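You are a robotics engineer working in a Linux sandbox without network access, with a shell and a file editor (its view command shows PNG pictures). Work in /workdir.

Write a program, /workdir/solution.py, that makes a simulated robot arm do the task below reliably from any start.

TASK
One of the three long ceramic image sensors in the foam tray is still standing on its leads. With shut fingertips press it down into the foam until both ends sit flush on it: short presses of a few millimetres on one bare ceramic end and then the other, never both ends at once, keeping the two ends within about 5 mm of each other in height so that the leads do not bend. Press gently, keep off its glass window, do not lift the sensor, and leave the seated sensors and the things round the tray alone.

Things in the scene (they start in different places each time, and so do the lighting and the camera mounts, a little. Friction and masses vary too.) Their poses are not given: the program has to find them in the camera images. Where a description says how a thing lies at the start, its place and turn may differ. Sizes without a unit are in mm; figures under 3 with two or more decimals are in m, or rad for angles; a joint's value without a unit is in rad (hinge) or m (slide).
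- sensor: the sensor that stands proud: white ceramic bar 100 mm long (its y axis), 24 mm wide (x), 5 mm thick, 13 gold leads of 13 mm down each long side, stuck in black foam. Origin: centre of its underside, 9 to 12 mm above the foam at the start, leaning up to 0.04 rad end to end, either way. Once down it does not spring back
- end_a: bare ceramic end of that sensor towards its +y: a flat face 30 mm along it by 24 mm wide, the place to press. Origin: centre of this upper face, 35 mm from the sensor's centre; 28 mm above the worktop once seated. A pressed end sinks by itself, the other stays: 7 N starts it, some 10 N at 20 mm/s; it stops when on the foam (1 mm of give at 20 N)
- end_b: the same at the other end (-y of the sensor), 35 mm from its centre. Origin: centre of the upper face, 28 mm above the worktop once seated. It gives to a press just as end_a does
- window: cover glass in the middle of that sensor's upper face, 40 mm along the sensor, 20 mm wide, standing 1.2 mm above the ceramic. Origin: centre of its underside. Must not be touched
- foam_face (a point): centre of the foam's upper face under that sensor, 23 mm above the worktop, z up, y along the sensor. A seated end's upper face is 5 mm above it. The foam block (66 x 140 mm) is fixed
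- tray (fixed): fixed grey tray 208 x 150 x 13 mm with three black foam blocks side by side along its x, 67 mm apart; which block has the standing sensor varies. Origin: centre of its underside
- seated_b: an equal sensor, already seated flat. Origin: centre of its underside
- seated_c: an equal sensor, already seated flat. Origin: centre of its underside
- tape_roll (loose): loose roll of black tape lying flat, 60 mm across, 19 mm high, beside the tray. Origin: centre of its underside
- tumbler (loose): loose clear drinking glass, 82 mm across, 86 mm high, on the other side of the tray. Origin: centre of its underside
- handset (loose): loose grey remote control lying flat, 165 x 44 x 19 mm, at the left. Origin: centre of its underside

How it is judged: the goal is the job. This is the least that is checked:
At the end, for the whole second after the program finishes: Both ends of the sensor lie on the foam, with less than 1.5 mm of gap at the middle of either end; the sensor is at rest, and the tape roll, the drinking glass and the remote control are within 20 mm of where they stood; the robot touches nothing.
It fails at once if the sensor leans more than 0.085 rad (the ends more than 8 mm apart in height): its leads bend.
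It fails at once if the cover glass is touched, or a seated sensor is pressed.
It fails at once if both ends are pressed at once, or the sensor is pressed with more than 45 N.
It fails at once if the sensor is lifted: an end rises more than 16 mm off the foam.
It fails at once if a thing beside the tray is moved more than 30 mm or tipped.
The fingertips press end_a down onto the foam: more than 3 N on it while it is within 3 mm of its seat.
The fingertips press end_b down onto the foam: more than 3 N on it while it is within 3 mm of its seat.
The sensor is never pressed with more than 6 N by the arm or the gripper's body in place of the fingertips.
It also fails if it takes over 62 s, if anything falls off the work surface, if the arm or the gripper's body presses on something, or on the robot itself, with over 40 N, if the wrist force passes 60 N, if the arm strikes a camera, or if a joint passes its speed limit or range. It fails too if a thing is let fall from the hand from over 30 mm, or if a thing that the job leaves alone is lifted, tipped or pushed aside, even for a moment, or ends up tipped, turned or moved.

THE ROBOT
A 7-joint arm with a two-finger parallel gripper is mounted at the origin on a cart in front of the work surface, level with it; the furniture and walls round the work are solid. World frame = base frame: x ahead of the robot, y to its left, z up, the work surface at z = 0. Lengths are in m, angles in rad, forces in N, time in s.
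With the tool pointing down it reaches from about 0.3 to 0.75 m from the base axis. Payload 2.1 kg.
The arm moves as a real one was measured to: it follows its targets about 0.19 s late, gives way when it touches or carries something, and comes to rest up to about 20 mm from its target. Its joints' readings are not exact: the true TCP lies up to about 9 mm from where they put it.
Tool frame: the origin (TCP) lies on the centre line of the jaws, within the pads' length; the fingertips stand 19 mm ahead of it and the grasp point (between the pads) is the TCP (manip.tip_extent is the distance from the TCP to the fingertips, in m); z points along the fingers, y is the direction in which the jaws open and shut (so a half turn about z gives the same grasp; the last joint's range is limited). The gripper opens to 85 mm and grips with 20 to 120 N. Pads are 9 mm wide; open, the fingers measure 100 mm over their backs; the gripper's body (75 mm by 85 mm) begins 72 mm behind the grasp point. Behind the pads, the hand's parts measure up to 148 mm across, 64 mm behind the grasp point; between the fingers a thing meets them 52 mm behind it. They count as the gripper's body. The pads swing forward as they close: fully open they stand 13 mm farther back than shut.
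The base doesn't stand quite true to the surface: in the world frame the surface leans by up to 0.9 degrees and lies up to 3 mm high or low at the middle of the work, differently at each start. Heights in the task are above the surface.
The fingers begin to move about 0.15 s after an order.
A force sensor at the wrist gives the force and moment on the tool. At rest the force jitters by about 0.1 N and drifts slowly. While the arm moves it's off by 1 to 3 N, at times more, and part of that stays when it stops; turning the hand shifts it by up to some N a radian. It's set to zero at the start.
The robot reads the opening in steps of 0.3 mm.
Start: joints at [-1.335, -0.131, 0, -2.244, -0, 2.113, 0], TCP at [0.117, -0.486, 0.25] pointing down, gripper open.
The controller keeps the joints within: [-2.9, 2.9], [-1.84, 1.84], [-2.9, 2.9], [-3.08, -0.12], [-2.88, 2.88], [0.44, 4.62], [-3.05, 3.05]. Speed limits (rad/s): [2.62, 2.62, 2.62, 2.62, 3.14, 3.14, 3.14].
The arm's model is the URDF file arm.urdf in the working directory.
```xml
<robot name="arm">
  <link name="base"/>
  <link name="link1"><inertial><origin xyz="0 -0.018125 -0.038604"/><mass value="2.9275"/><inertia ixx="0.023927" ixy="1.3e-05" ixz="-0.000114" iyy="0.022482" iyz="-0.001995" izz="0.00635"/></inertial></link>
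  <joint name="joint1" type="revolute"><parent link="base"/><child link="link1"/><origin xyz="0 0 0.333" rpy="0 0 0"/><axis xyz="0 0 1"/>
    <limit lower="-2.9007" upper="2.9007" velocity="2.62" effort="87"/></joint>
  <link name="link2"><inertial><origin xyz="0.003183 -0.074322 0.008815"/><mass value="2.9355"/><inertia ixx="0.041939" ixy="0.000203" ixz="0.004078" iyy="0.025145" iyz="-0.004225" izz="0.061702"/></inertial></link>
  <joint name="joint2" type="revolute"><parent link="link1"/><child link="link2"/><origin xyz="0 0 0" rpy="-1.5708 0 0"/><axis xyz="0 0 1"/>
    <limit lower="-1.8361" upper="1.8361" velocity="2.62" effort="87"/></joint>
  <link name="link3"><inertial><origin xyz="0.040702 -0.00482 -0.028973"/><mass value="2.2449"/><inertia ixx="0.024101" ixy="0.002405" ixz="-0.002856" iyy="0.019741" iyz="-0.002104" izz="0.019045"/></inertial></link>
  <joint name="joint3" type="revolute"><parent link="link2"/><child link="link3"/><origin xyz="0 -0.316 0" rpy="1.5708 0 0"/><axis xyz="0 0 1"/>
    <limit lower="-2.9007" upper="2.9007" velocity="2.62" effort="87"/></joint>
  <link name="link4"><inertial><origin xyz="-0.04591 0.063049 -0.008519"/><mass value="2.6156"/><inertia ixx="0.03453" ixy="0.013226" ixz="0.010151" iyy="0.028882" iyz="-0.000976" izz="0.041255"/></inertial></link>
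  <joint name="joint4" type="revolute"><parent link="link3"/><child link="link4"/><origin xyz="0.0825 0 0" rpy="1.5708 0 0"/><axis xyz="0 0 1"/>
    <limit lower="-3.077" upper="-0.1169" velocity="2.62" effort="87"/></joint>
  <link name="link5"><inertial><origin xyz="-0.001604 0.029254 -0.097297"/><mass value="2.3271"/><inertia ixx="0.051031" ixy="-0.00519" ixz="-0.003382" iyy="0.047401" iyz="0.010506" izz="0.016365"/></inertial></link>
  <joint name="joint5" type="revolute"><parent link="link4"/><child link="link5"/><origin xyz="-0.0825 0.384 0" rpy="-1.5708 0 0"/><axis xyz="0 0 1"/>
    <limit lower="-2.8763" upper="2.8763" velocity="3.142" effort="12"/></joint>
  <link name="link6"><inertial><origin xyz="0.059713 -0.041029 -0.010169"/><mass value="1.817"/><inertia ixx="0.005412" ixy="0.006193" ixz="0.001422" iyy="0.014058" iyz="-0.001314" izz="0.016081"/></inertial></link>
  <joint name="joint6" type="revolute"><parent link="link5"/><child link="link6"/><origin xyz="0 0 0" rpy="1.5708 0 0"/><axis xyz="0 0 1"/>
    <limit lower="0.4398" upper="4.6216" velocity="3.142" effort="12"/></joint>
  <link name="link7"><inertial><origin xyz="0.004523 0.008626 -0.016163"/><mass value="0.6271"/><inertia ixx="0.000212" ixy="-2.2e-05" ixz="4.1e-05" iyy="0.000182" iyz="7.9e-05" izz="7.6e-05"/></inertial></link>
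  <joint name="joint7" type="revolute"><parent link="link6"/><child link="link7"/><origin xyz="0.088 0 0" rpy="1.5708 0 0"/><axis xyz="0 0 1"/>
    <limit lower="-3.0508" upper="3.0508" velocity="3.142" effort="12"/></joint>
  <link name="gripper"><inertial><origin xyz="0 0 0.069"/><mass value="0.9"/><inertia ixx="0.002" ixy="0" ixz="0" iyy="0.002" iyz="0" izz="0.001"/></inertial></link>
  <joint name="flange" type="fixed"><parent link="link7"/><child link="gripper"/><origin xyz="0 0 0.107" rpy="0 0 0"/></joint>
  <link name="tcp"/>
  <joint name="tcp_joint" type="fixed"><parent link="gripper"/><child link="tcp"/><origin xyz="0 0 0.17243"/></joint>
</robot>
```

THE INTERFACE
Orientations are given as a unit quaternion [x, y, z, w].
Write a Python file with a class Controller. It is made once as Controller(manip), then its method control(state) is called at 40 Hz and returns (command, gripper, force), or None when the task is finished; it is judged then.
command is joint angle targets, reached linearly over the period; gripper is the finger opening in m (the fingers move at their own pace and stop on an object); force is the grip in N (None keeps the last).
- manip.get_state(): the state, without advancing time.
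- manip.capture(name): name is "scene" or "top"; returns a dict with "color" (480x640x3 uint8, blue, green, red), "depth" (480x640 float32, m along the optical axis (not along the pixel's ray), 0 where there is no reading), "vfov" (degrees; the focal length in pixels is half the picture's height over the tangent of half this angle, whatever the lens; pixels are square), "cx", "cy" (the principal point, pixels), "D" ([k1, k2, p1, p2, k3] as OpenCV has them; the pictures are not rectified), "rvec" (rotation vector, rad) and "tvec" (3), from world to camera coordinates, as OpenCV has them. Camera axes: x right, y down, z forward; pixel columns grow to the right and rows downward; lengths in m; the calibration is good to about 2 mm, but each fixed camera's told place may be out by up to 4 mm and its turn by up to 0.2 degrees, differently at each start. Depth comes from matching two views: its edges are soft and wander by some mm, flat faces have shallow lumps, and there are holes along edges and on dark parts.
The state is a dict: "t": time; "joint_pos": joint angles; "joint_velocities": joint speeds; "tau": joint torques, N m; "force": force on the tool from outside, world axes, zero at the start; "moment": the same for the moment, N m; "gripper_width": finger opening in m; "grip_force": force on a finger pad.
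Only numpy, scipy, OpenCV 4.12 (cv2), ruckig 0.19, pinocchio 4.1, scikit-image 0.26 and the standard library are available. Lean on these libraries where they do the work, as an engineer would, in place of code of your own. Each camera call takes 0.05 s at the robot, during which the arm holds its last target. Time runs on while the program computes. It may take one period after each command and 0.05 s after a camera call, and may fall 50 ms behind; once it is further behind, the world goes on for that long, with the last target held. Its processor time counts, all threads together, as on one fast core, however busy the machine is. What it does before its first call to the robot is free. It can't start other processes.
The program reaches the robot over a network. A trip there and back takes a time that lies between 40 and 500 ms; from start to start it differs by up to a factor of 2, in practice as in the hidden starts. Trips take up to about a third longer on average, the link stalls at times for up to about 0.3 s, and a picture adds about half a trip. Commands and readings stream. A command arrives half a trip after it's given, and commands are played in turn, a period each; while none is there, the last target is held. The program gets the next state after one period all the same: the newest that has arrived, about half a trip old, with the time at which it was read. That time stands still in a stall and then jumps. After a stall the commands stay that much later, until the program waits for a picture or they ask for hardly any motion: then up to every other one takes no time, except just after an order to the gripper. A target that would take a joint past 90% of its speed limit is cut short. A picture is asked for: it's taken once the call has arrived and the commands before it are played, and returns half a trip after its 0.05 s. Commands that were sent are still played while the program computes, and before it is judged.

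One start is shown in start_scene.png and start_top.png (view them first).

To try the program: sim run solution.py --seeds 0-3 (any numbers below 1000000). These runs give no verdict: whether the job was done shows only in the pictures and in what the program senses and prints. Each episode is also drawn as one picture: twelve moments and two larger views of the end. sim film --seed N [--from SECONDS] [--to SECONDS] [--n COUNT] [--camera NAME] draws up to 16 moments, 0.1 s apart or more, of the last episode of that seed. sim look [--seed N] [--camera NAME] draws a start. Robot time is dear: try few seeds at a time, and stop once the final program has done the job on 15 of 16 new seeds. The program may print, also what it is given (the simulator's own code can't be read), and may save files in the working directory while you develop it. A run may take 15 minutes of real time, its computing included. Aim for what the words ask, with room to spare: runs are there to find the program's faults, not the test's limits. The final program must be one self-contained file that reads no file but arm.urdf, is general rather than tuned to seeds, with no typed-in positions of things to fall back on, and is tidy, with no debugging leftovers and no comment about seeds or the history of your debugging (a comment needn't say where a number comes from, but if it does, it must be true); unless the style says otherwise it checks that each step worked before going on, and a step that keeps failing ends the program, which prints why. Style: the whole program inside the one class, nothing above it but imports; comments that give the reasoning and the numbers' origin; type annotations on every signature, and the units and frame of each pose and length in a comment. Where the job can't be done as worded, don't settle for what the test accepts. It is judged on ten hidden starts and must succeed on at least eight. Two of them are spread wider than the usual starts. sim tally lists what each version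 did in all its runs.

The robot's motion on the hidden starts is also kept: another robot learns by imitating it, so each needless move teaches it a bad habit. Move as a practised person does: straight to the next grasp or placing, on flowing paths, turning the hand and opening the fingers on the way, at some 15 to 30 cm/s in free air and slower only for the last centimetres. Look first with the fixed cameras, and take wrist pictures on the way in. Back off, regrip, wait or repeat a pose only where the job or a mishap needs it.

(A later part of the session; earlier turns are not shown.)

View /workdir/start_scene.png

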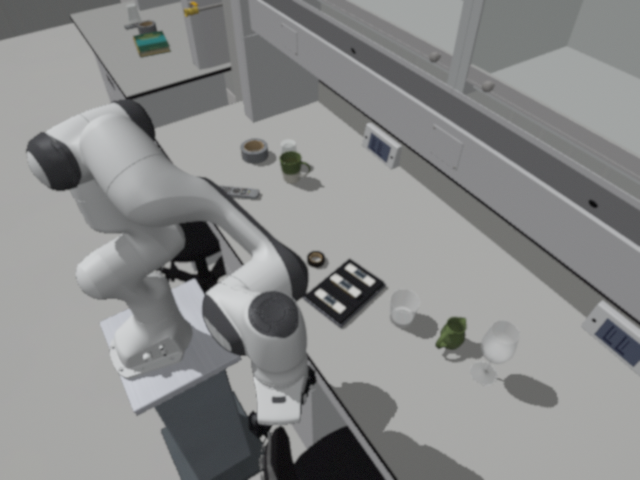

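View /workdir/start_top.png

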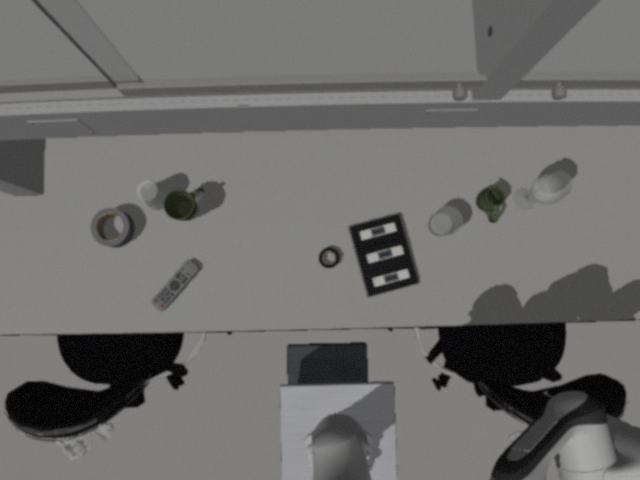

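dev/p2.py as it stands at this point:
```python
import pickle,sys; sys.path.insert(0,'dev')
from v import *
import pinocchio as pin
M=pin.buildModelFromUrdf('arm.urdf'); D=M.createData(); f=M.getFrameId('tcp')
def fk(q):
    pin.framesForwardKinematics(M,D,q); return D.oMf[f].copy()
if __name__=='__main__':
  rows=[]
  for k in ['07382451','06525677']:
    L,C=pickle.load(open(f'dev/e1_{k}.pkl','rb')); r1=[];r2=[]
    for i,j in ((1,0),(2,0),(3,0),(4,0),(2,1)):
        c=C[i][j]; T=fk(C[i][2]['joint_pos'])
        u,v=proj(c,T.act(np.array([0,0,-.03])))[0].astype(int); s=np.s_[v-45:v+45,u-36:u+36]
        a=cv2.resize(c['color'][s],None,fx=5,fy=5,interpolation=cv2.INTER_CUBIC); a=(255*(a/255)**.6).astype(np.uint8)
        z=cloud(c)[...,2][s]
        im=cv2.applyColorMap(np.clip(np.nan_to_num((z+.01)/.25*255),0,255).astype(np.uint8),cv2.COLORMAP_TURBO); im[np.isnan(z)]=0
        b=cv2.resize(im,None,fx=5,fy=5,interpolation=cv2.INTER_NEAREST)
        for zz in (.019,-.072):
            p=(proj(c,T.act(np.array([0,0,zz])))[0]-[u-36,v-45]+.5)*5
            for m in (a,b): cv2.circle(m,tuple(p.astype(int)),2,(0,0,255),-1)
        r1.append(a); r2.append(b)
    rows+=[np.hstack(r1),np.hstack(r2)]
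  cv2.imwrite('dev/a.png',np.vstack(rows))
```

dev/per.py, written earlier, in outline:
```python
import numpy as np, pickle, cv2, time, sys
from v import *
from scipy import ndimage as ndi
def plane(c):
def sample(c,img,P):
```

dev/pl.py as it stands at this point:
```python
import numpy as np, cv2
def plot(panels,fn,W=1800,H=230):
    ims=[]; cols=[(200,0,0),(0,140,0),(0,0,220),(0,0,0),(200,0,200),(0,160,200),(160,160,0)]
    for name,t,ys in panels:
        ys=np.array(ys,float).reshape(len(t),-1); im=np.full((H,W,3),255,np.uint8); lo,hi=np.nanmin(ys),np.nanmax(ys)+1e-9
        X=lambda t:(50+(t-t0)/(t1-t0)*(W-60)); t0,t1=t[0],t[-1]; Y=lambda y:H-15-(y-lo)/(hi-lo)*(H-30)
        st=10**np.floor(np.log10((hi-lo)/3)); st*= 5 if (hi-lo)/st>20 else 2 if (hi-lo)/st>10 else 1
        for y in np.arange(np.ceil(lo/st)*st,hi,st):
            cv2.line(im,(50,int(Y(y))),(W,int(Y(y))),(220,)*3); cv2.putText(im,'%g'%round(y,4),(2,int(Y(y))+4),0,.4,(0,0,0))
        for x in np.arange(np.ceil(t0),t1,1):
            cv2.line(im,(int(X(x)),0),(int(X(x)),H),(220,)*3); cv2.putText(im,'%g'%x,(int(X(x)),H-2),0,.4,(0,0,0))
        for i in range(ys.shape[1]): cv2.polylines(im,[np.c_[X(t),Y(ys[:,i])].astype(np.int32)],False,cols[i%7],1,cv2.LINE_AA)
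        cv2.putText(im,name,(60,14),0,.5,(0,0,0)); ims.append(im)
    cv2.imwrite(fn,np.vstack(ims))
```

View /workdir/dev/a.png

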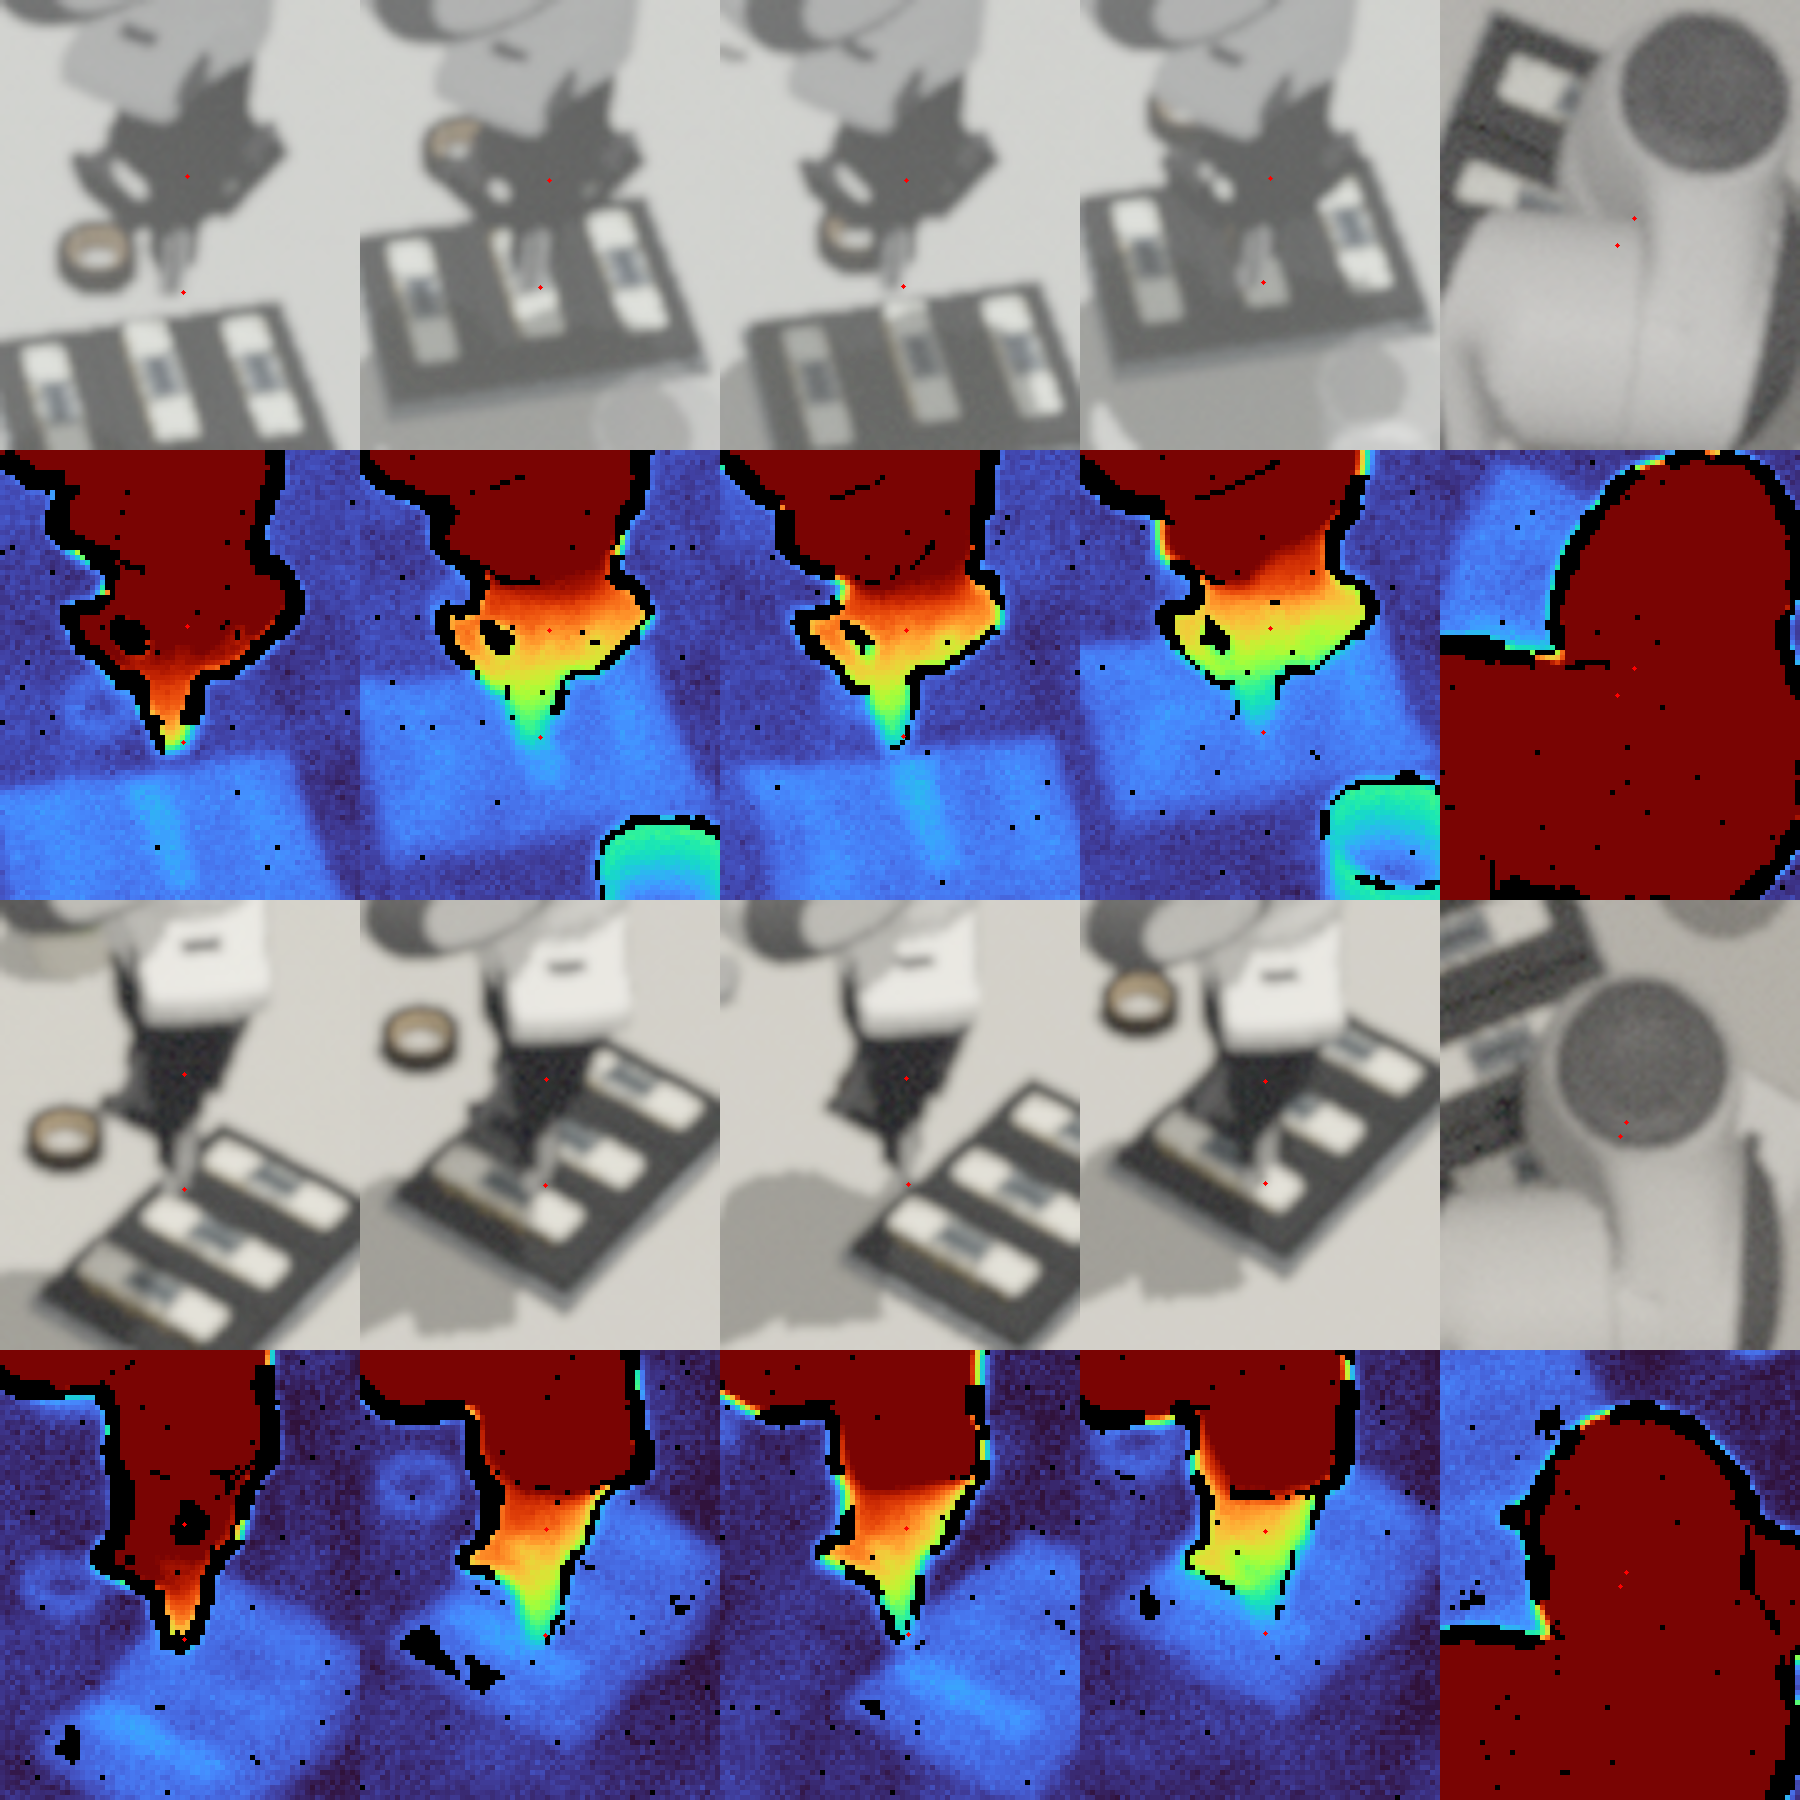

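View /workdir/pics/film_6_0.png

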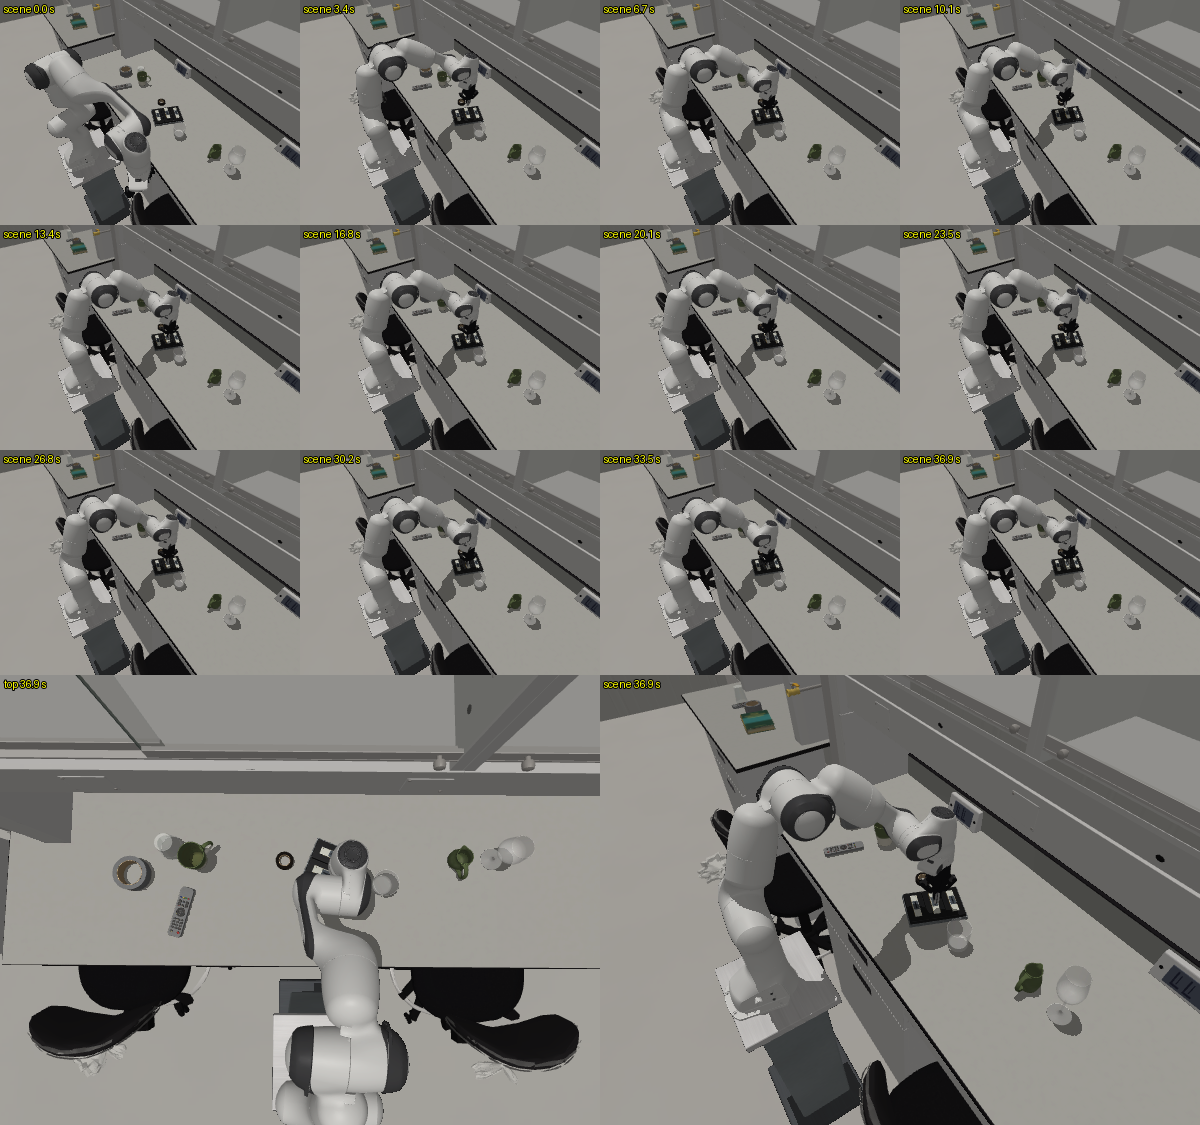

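```bash
cd /workdir; cat > dev/p3.py <<'E'
import pickle,sys; sys.path.insert(0,'dev')
from p2 import *
np.set_printoptions(precision=1,suppress=True,linewidth=170)
rows=[]
for k in ['07382451','06525677']:
    L,C=pickle.load(open(f'dev/e1_{k}.pkl','rb')); r=[[],[]]
    for i in (1,2,3,4):
        c=C[i][0]; T=fk(C[i][2]['joint_pos']); P=cloud(c).reshape(-1,3); P=P[np.isfinite(P[:,0])]
        cam=-cv2.Rodrigues(c['rvec'])[0].T@c['tvec']; z=-T.rotation[:,2]; v=T.translation-cam; v-=z*(v@z); v/=np.linalg.norm(v); u=np.cross(v,z)
        Q=(P-T.translation)@np.c_[u,v,z]*1e3; Q=Q[(abs(Q[:,:2]).max(1)<70)&(Q[:,2]>-30)&(Q[:,2]<110)]
        print(k,i,[ (np.median(Q[m,:2],0),m.sum()) for a in(-15,0,15) for m in [(Q[:,2]>a)&(Q[:,2]<a+15)&(abs(Q[:,:2]).max(1)<30)]])
        for j in (0,1):
            im=np.full((430,440,3),255,np.uint8); cv2.line(im,(220,0),(220,430),(0,0,255)); cv2.line(im,(0,330),(440,330),(0,0,255))
            for q in Q: cv2.circle(im,(int(220+3*q[j]),int(330-3*q[2])),1,(0,0,0),-1)
            r[j].append(im)
        for j in (1,0):
            c=C[i][j]; W=cloud(c); Tq=(W-T.translation)@T.rotation; g=c['color'].mean(2)
            m=(np.hypot(Tq[...,0],Tq[...,1])<.02)&(Tq[...,2]<-.3); print('   cap z',np.median(Tq[m][:,2])*1e3,end=' ')
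            x,y=np.mgrid[-60:61,-60:61]*1e-3; c0=T.act(np.array([0,0,-.355])); from per import sample,ndi
            G=sample(c,g,c0+np.dstack([x,y,0*x])); lab,_=ndi.label(ndi.binary_opening(G<np.median(G[45:75,45:75])*1.3,iterations=4)); m=lab==lab[60,60]; print(np.array([x[m].mean(),y[m].mean()])*1e3,np.sqrt(m.sum()/np.pi).round(1), np.array([x[m].mean(),y[m].mean(),0])@np.c_[u,v]*1e3)
    rows+=[np.hstack(a) for a in r]
cv2.imwrite('dev/a.png',np.vstack(rows))
E
python3 dev/p3.py
cat > dev/id.py <<'E'
import pickle,sys; sys.path.insert(0,'dev')
from p2 import *
from pl import plot
np.set_printoptions(precision=2,suppress=True,linewidth=170)
for k in ['07382451','06525677']:
    L,C=pickle.load(open(f'dev/e1_{k}.pkl','rb')); g=lambda k:np.array([l[k] for l in L]); t=g('t'); q=g('joint_pos'); qd=g('joint_velocities'); cmd=g('cmd')
    tau=g('tau')-np.array([pin.computeGeneralizedGravity(M,D,x).copy() for x in q])
    J=np.array([pin.computeFrameJacobian(M,D,x,M.getFrameId('gripper'),pin.LOCAL_WORLD_ALIGNED).copy() for x in q])
    e=np.array([np.interp(t-.08,t,cmd[:,i]) for i in range(7)]).T-q
    Kk=np.einsum('nai,a,naj->nij',J,np.array([400,400,400,15,15,15.]),J)+np.diag([40,30,50,25,35,25,10])
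    Dd=np.einsum('nai,a,naj->nij',J,np.array([37,37,37,2,2,2.]),J)+np.diag([4,6,5,5,3,2,1])
    tc=np.einsum('nij,nj->ni',Kk,e)-np.einsum('nij,nj->ni',Dd,qd)
plot([('j%d tau-g, pd, qd*10'%(i+1),t,np.clip(np.c_[tau[:,i],tc[:,i],qd[:,i]*10],-4,4)) for i in range(7)],'dev/b.png')
E
python3 dev/id.py
```

View /workdir/dev/a.png

View /workdir/dev/b.png

```text
07382451 1 [(array([-6.7,  3.5]), np.int64(5)), (array([-8.3, -0.9]), np.int64(18)), (array([-7.2, -4.2]), np.int64(32))]
   cap z -355.2374002969236 [4.38 0.23] 30.5 [3.32 2.87]
   cap z -357.81825991245825 [ 2.24 12.61] 42.5 [-5.97 11.33]
07382451 2 [(array([-8.47,  1.49]), np.int64(21)), (array([-4.63, -3.1 ]), np.int64(22)), (array([-6.36, -5.85]), np.int64(33))]
   cap z -354.9415879143811 [3.52 0.29] 30.4 [2.54 2.46]
   cap z -357.2678580790877 [ 21.16 -17.03] 40.4 [27.16  0.27]
07382451 3 [(array([-3.86,  4.55]), np.int64(14)), (array([-7.16, -8.08]), np.int64(18)), (array([-7.38, -7.97]), np.int64(25))]
   cap z -356.43767382651515 [ 4.13 -0.01] 30.4 [3.31 2.47]
   cap z -357.57270133114673 [22.13 10.59] 43.5 [11.35 21.75]
07382451 4 [(array([-2.34, -1.04]), np.int64(28)), (array([-7.28, -3.59]), np.int64(23)), (array([-2.51, -4.93]), np.int64(26))]
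   cap z -355.67242346127034 [3.91 0.22] 30.2 [2.9  2.63]
   cap z -358.19534776751294 [-1.71 -3.6 ] 27.1 [ 0.93 -3.88]
06525677 1 [(array([-5.49,  7.87]), np.int64(8)), (array([-1.07, -4.81]), np.int64(11)), (array([ 0.39, -7.01]), np.int64(14))]
   cap z -352.3114006081827 [-1.11  4.38] 31.8 [-3.27  3.12]
   cap z -355.12195517888483 [-1.96 -5.44] 26.0 [ 1.24 -5.64]
06525677 2 [(array([-4.86,  0.45]), np.int64(17)), (array([-1.9, -0.9]), np.int64(22)), (array([-4.99, -9.21]), np.int64(25))]
   cap z -352.9702553233432 [-1.31  4.61] 31.7 [-3.61  3.16]
   cap z -353.68229420058276 [-1.4  -4.92] 26.0 [ 1.51 -4.89]
06525677 3 [(array([-3.87,  2.42]), np.int64(10)), (array([-3.59,  1.31]), np.int64(14)), (array([-3.25, -3.62]), np.int64(16))]
   cap z -352.07509971069896 [-1.1  4.2] 31.6 [-3.05  3.1 ]
   cap z -355.0001219090138 [-1.23 -4.81] 24.8 [ 1.33 -4.79]
06525677 4 [(array([-7.94, 11.63]), np.int64(35)), (array([-4.76, -0.75]), np.int64(18)), (array([ 1.41, -5.21]), np.int64(17))]
   cap z -352.4960427279656 [-1.39  4.43] 31.6 [-3.55  2.99]
   cap z -354.33372351169714 [-1.19 -4.17] 26.0 [ 1.24 -4.16]
```

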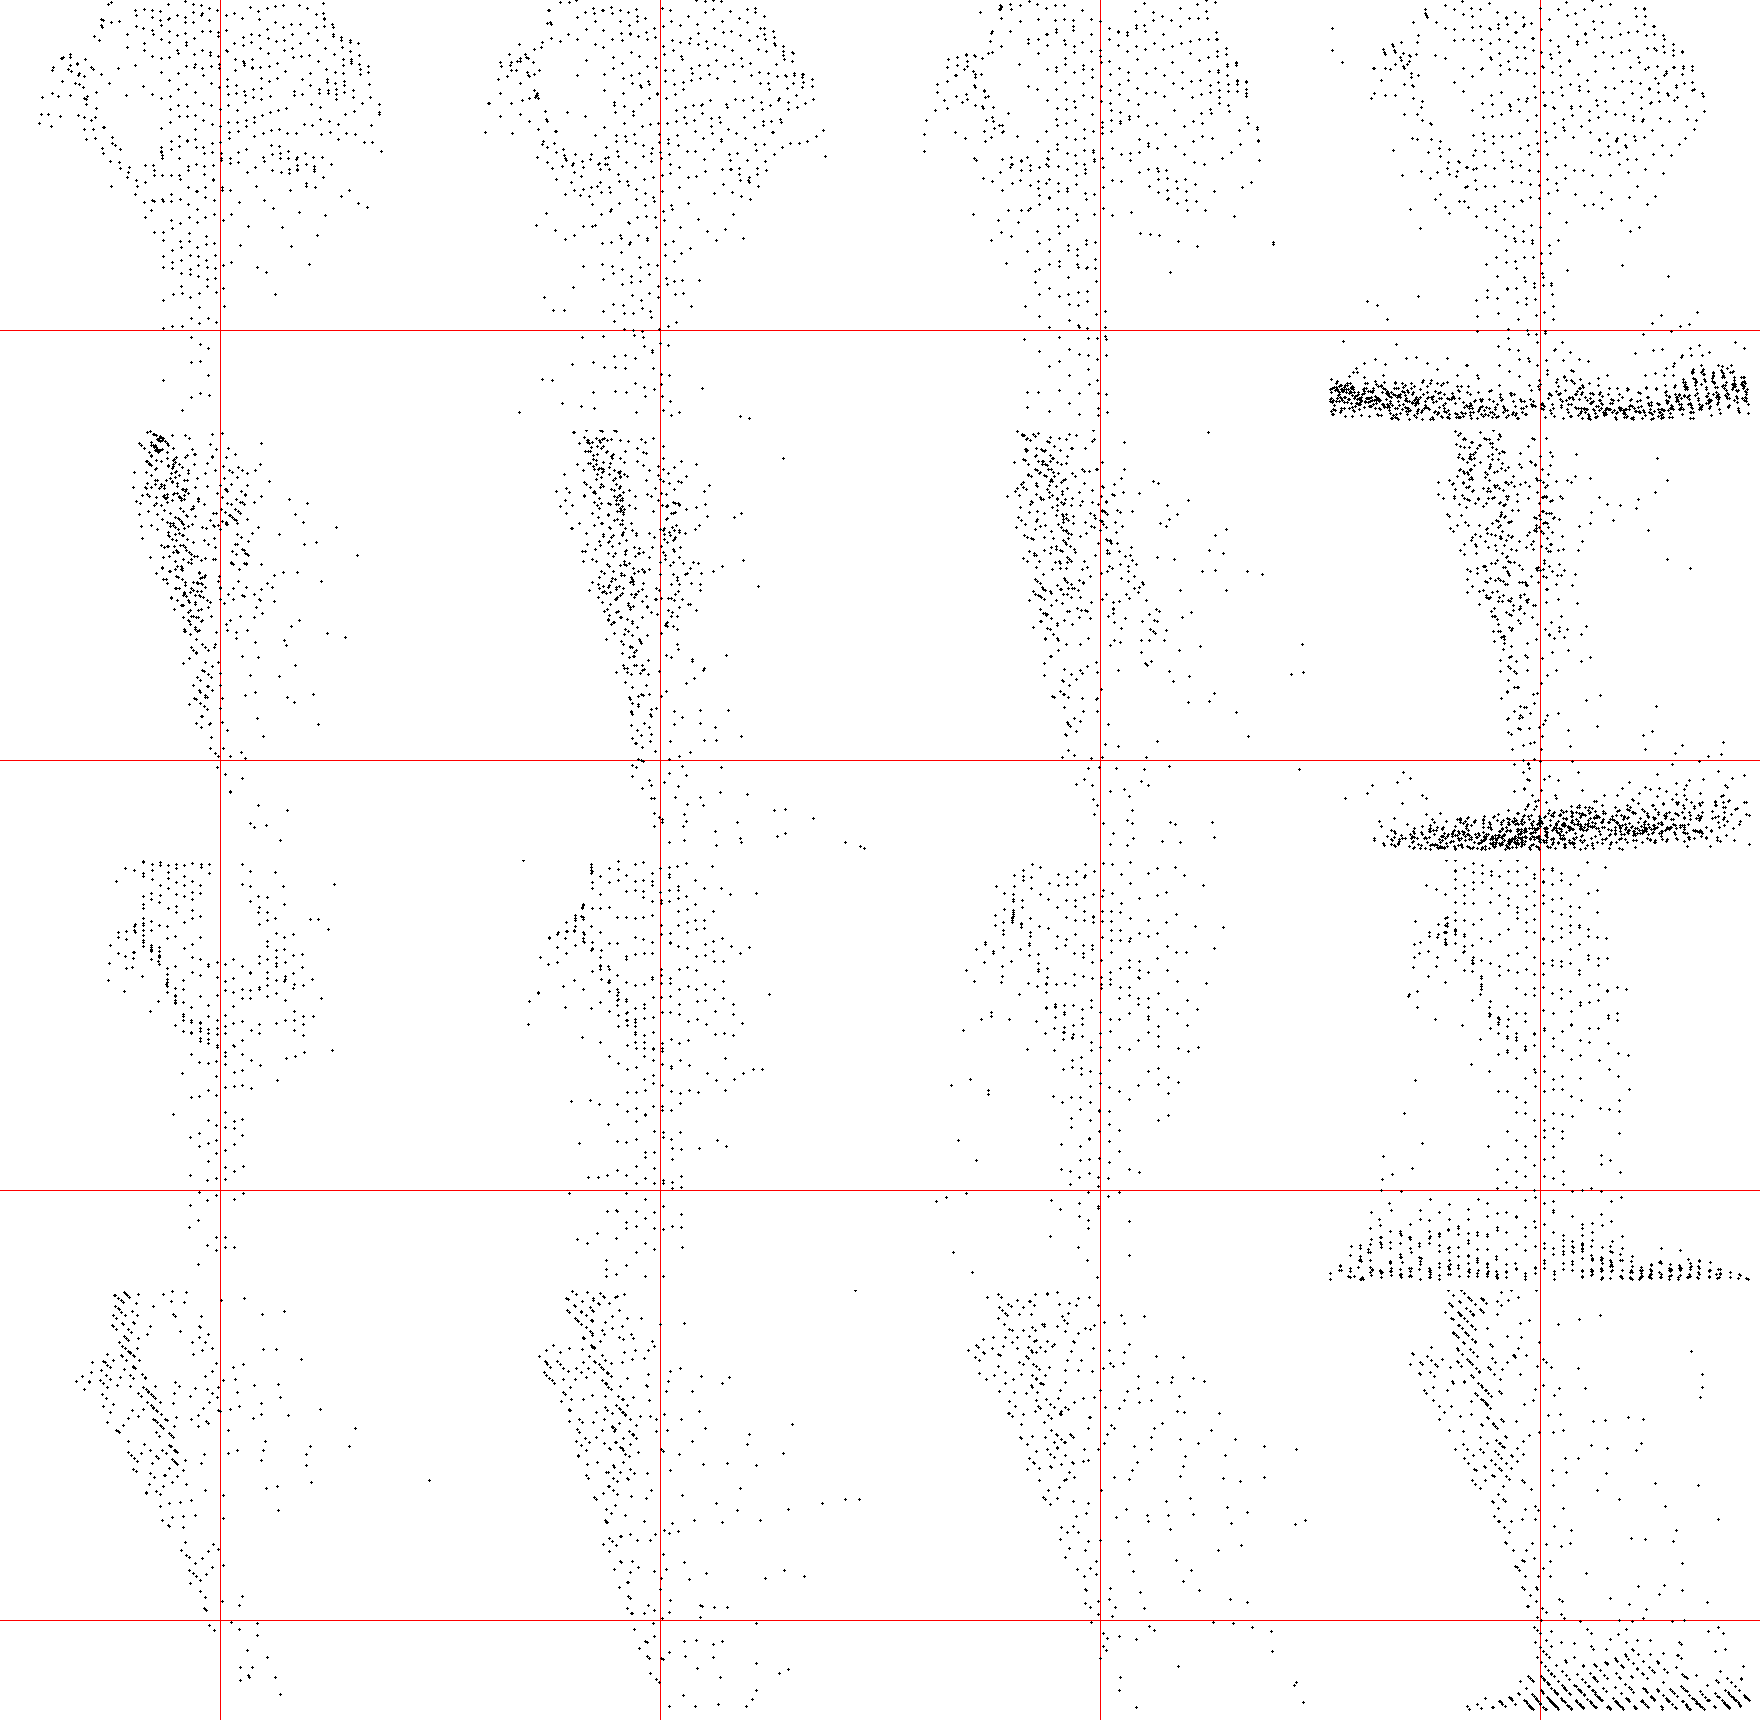

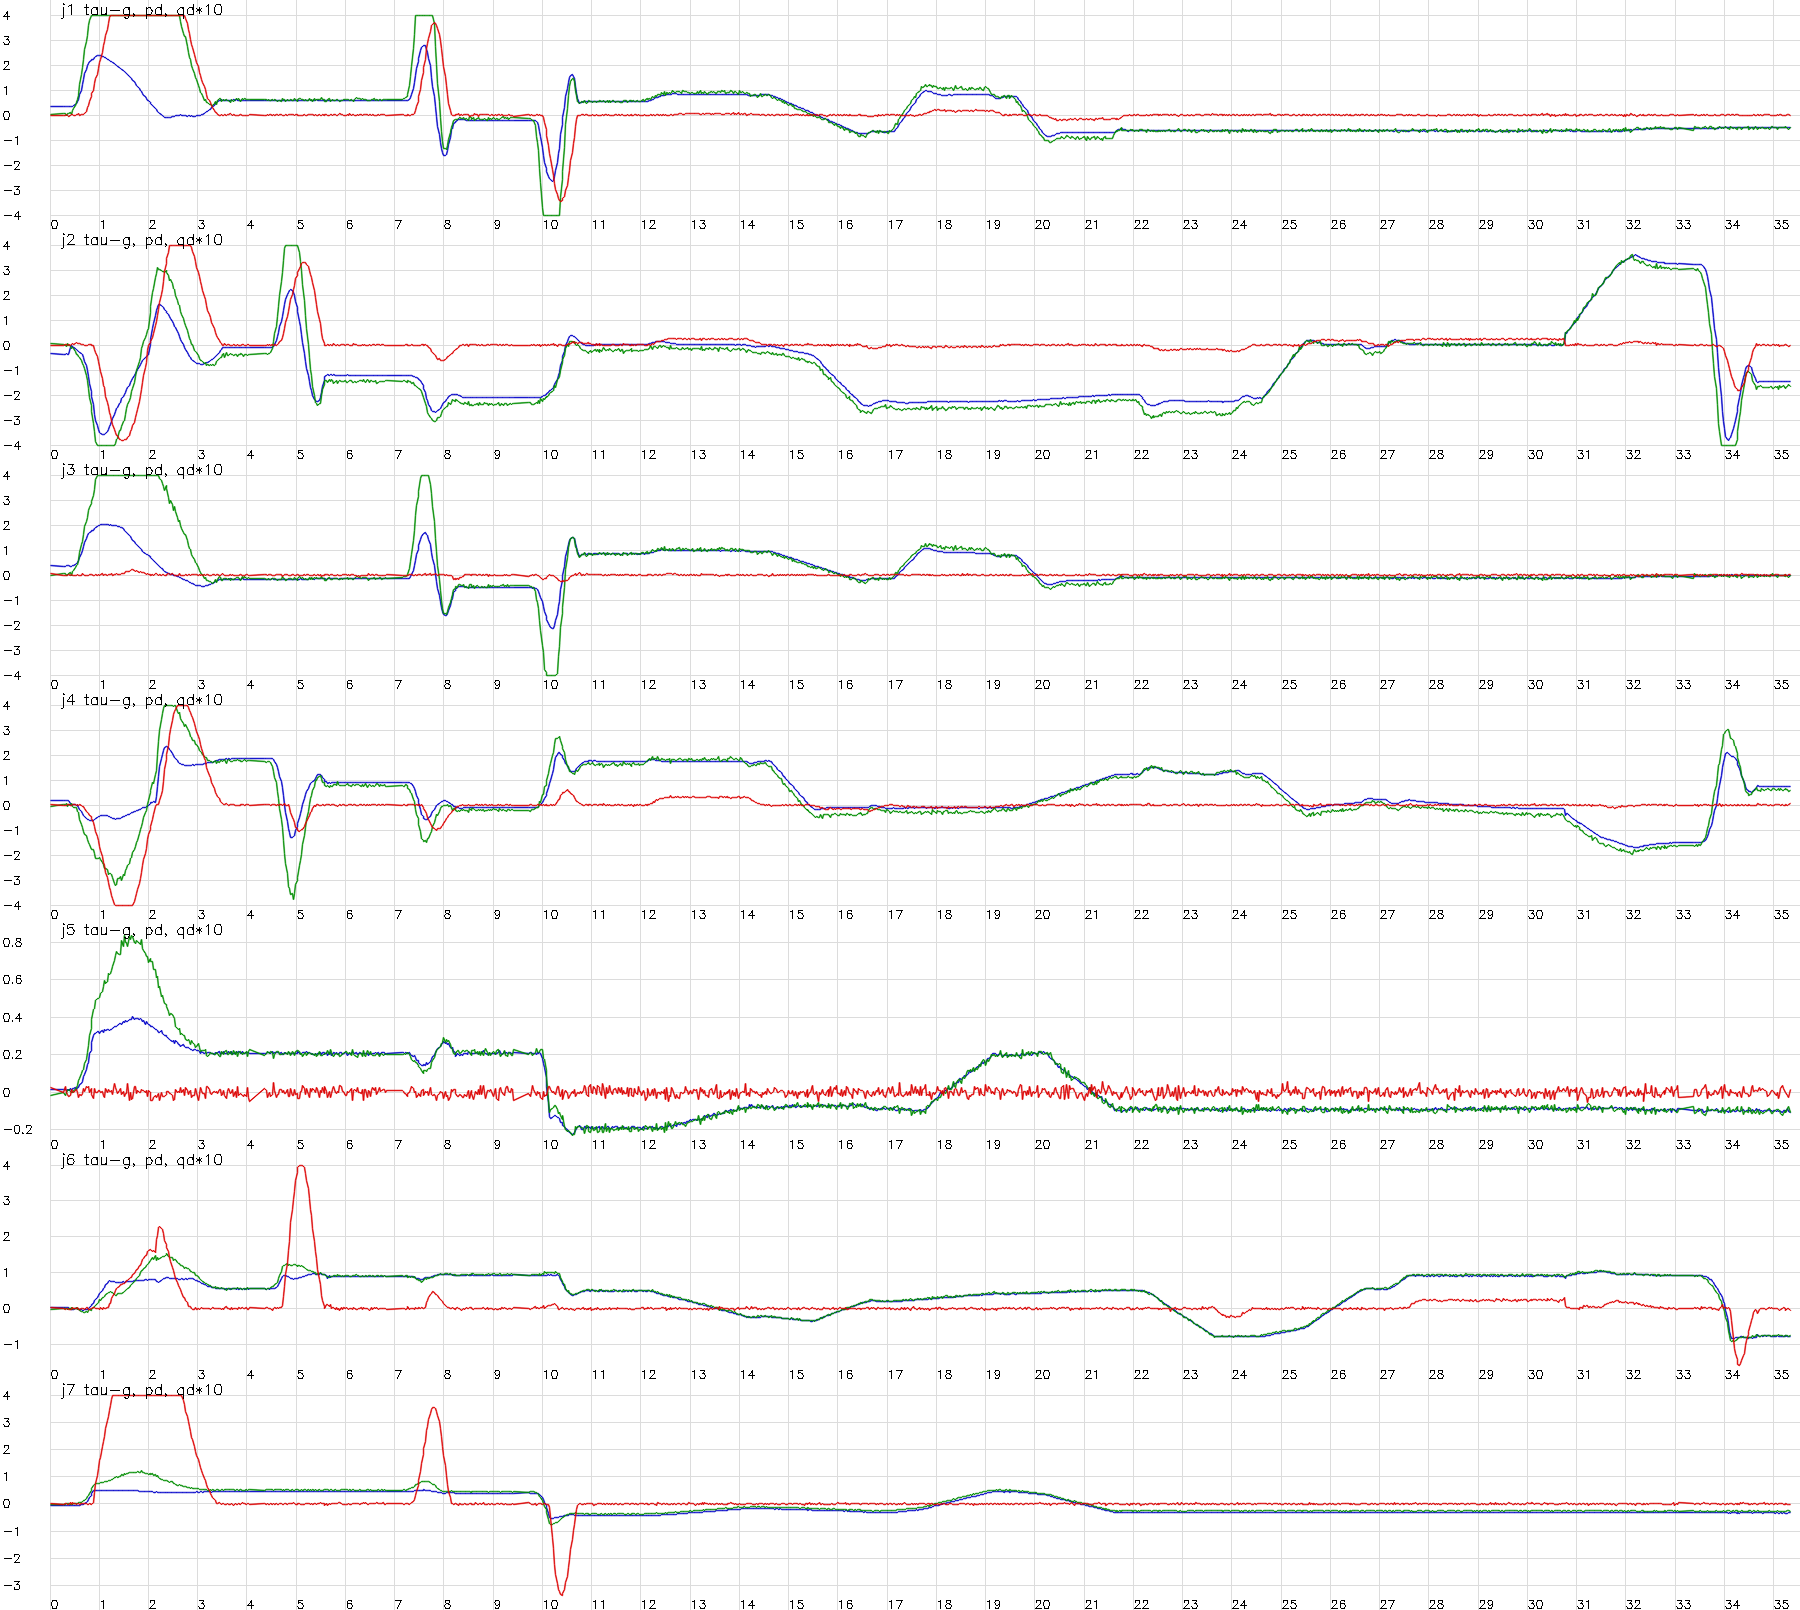

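```bash
cd /workdir; cat > dev/id2.py <<'E'
import pickle,sys; sys.path.insert(0,'dev')
from p2 import *
from scipy.signal import savgol_filter
np.set_printoptions(precision=2,suppress=True,linewidth=170)
for k in ['07382451','06525677']:
    L,C=pickle.load(open(f'dev/e1_{k}.pkl','rb')); g=lambda k:np.array([l[k] for l in L]); t=g('t'); q=g('joint_pos'); cmd=g('cmd')
    dt=np.diff(t); print('dt',[(round(t[i],2),round(dt[i],3)) for i in np.where(dt>.055)[0]], np.unique(dt.round(3),return_counts=True))
    tu,iu=np.unique(t,return_index=True); tt=np.arange(t[0],t[-1],.0125)
    from scipy.interpolate import CubicSpline
    qq=CubicSpline(tu,q[iu])(tt); I=lambda y:np.array([np.interp(t,tt,c) for c in y.T]).T
    qd=I(savgol_filter(qq,11,3,1,.0125,axis=0)); qdd=I(savgol_filter(qq,15,3,2,.0125,axis=0))
    G=np.array([pin.computeGeneralizedGravity(M,D,x).copy() for x in q]); tau=g('tau')-G
    J=np.array([pin.computeFrameJacobian(M,D,x,M.getFrameId('gripper'),pin.LOCAL_WORLD_ALIGNED).copy() for x in q])
    m=t<16; best=(9,)
    for d in np.arange(.06,.26,.005):
        e=np.array([np.interp(t-d,t,cmd[:,i]) for i in range(7)]).T-q; cols=[]
        for x in (e,-qd):
            for s in (slice(0,3),slice(3,6)): cols.append(np.einsum('nai,naj,nj->ni',J[:,s],J[:,s],x))
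            cols+=[x*np.eye(7)[i] for i in range(7)]
        cols+=[0*e+np.eye(7)[i] for i in range(7)]
        A=np.stack(cols,-1)[m].reshape(-1,len(cols)); w=np.linalg.lstsq(A,tau[m].ravel(),rcond=None)[0]; r=np.std(A@w-tau[m].ravel())
        if r<best[0]: best=(r,d,w)
    print(best[:2],best[2][:9],best[2][9:18],best[2][18:],sep='\n')
    dyn=np.array([pin.rnea(M,D,a,b,c).copy() for a,b,c in zip(q,qd,qdd)])-G
    for i in range(7):
        m=(abs(qd[:,i])>.012)&(abs(g('force')[:,2])<2.5)&(t>2)
        if m.sum()<5: print(i,'-'); continue
        A=np.c_[np.sign(qd[m,i]),qd[m,i],qdd[m,i],np.ones(m.sum())]; y=(tau-dyn-best[2][18:])[m,i]; w=np.linalg.lstsq(A,y,rcond=None)[0]; print(i+1,'Fc,visc,arm,bias',w,np.std(A@w-y).round(2),m.sum(),G[-1,i].round(1))
E
python3 dev/id2.py
```

```text
dt [(np.float64(0.0), np.float64(0.292)), (np.float64(4.07), np.float64(0.333)), (np.float64(6.88), np.float64(0.333)), (np.float64(9.45), np.float64(0.4)), (np.float64(16.4), np.float64(0.1)), (np.float64(26.92), np.float64(0.233)), (np.float64(28.42), np.float64(0.258)), (np.float64(30.15), np.float64(0.2)), (np.float64(33.17), np.float64(0.333))] (array([0.  , 0.02, 0.03, 0.1 , 0.2 , 0.23, 0.26, 0.29, 0.33, 0.4 ]), array([  28,    3, 1317,    1,    1,    1,    1,    1,    3,    1]))
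(np.float64(0.04071148376556462), np.float64(0.1700000000000001))
[397.68  14.4   39.63  28.89  54.09  24.76  63.54  25.09  10.4 ]
[36.99  1.99  5.07  6.62  7.25  5.66  1.52  1.99  1.04]
[-0.31  0.03 -0.23 -0.04 -0.   -0.03 -0.06]
1 Fc,visc,arm,bias [0.74 0.02 0.19 0.1 ] 0.04 239 0.0
2 Fc,visc,arm,bias [ 1.22  0.67  0.38 -1.77] 0.09 392 -39.6
3 Fc,visc,arm,bias [ 0.18 -0.64 -0.1  -0.18] 0.03 19 0.3
4 Fc,visc,arm,bias [ 0.94 -0.02  0.05  0.9 ] 0.03 234 20.4
4 -
6 Fc,visc,arm,bias [ 0.84 -0.14  0.07  0.19] 0.04 174 2.3
7 Fc,visc,arm,bias [ 0.46 -0.02  0.04  0.06] 0.01 107 -0.0
dt [(np.float64(0.0), np.float64(0.283)), (np.float64(4.05), np.float64(0.308)), (np.float64(6.84), np.float64(0.308)), (np.float64(9.42), np.float64(0.308)), (np.float64(33.08), np.float64(0.308))] (array([0.02, 0.03, 0.03, 0.28, 0.31]), array([245, 864, 244,   1,   4]))
(np.float64(0.06864101007957743), np.float64(0.14500000000000007))
[371.96  14.66  35.85  30.46  56.03  25.71  72.22  24.28  10.17]
[37.02  1.8   5.18  6.81  2.49  5.83 -0.19  2.2   1.1 ]
[ 0.04  0.17  0.03  0.14  0.    0.   -0.06]
1 Fc,visc,arm,bias [ 0.74 -0.02  0.21  0.01] 0.04 221 0.0
2 Fc,visc,arm,bias [ 1.13  0.55  0.32 -1.28] 0.06 481 -32.6
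3 Fc,visc,arm,bias [ 0.3  -3.69  0.2  -0.3 ] 0.04 18 0.1
4 Fc,visc,arm,bias [0.92 0.15 0.09 0.7 ] 0.04 244 19.2
4 -
6 Fc,visc,arm,bias [ 0.84 -0.08  0.06  0.06] 0.02 245 2.4
7 Fc,visc,arm,bias [ 0.46 -0.    0.04  0.06] 0.01 106 -0.0
```

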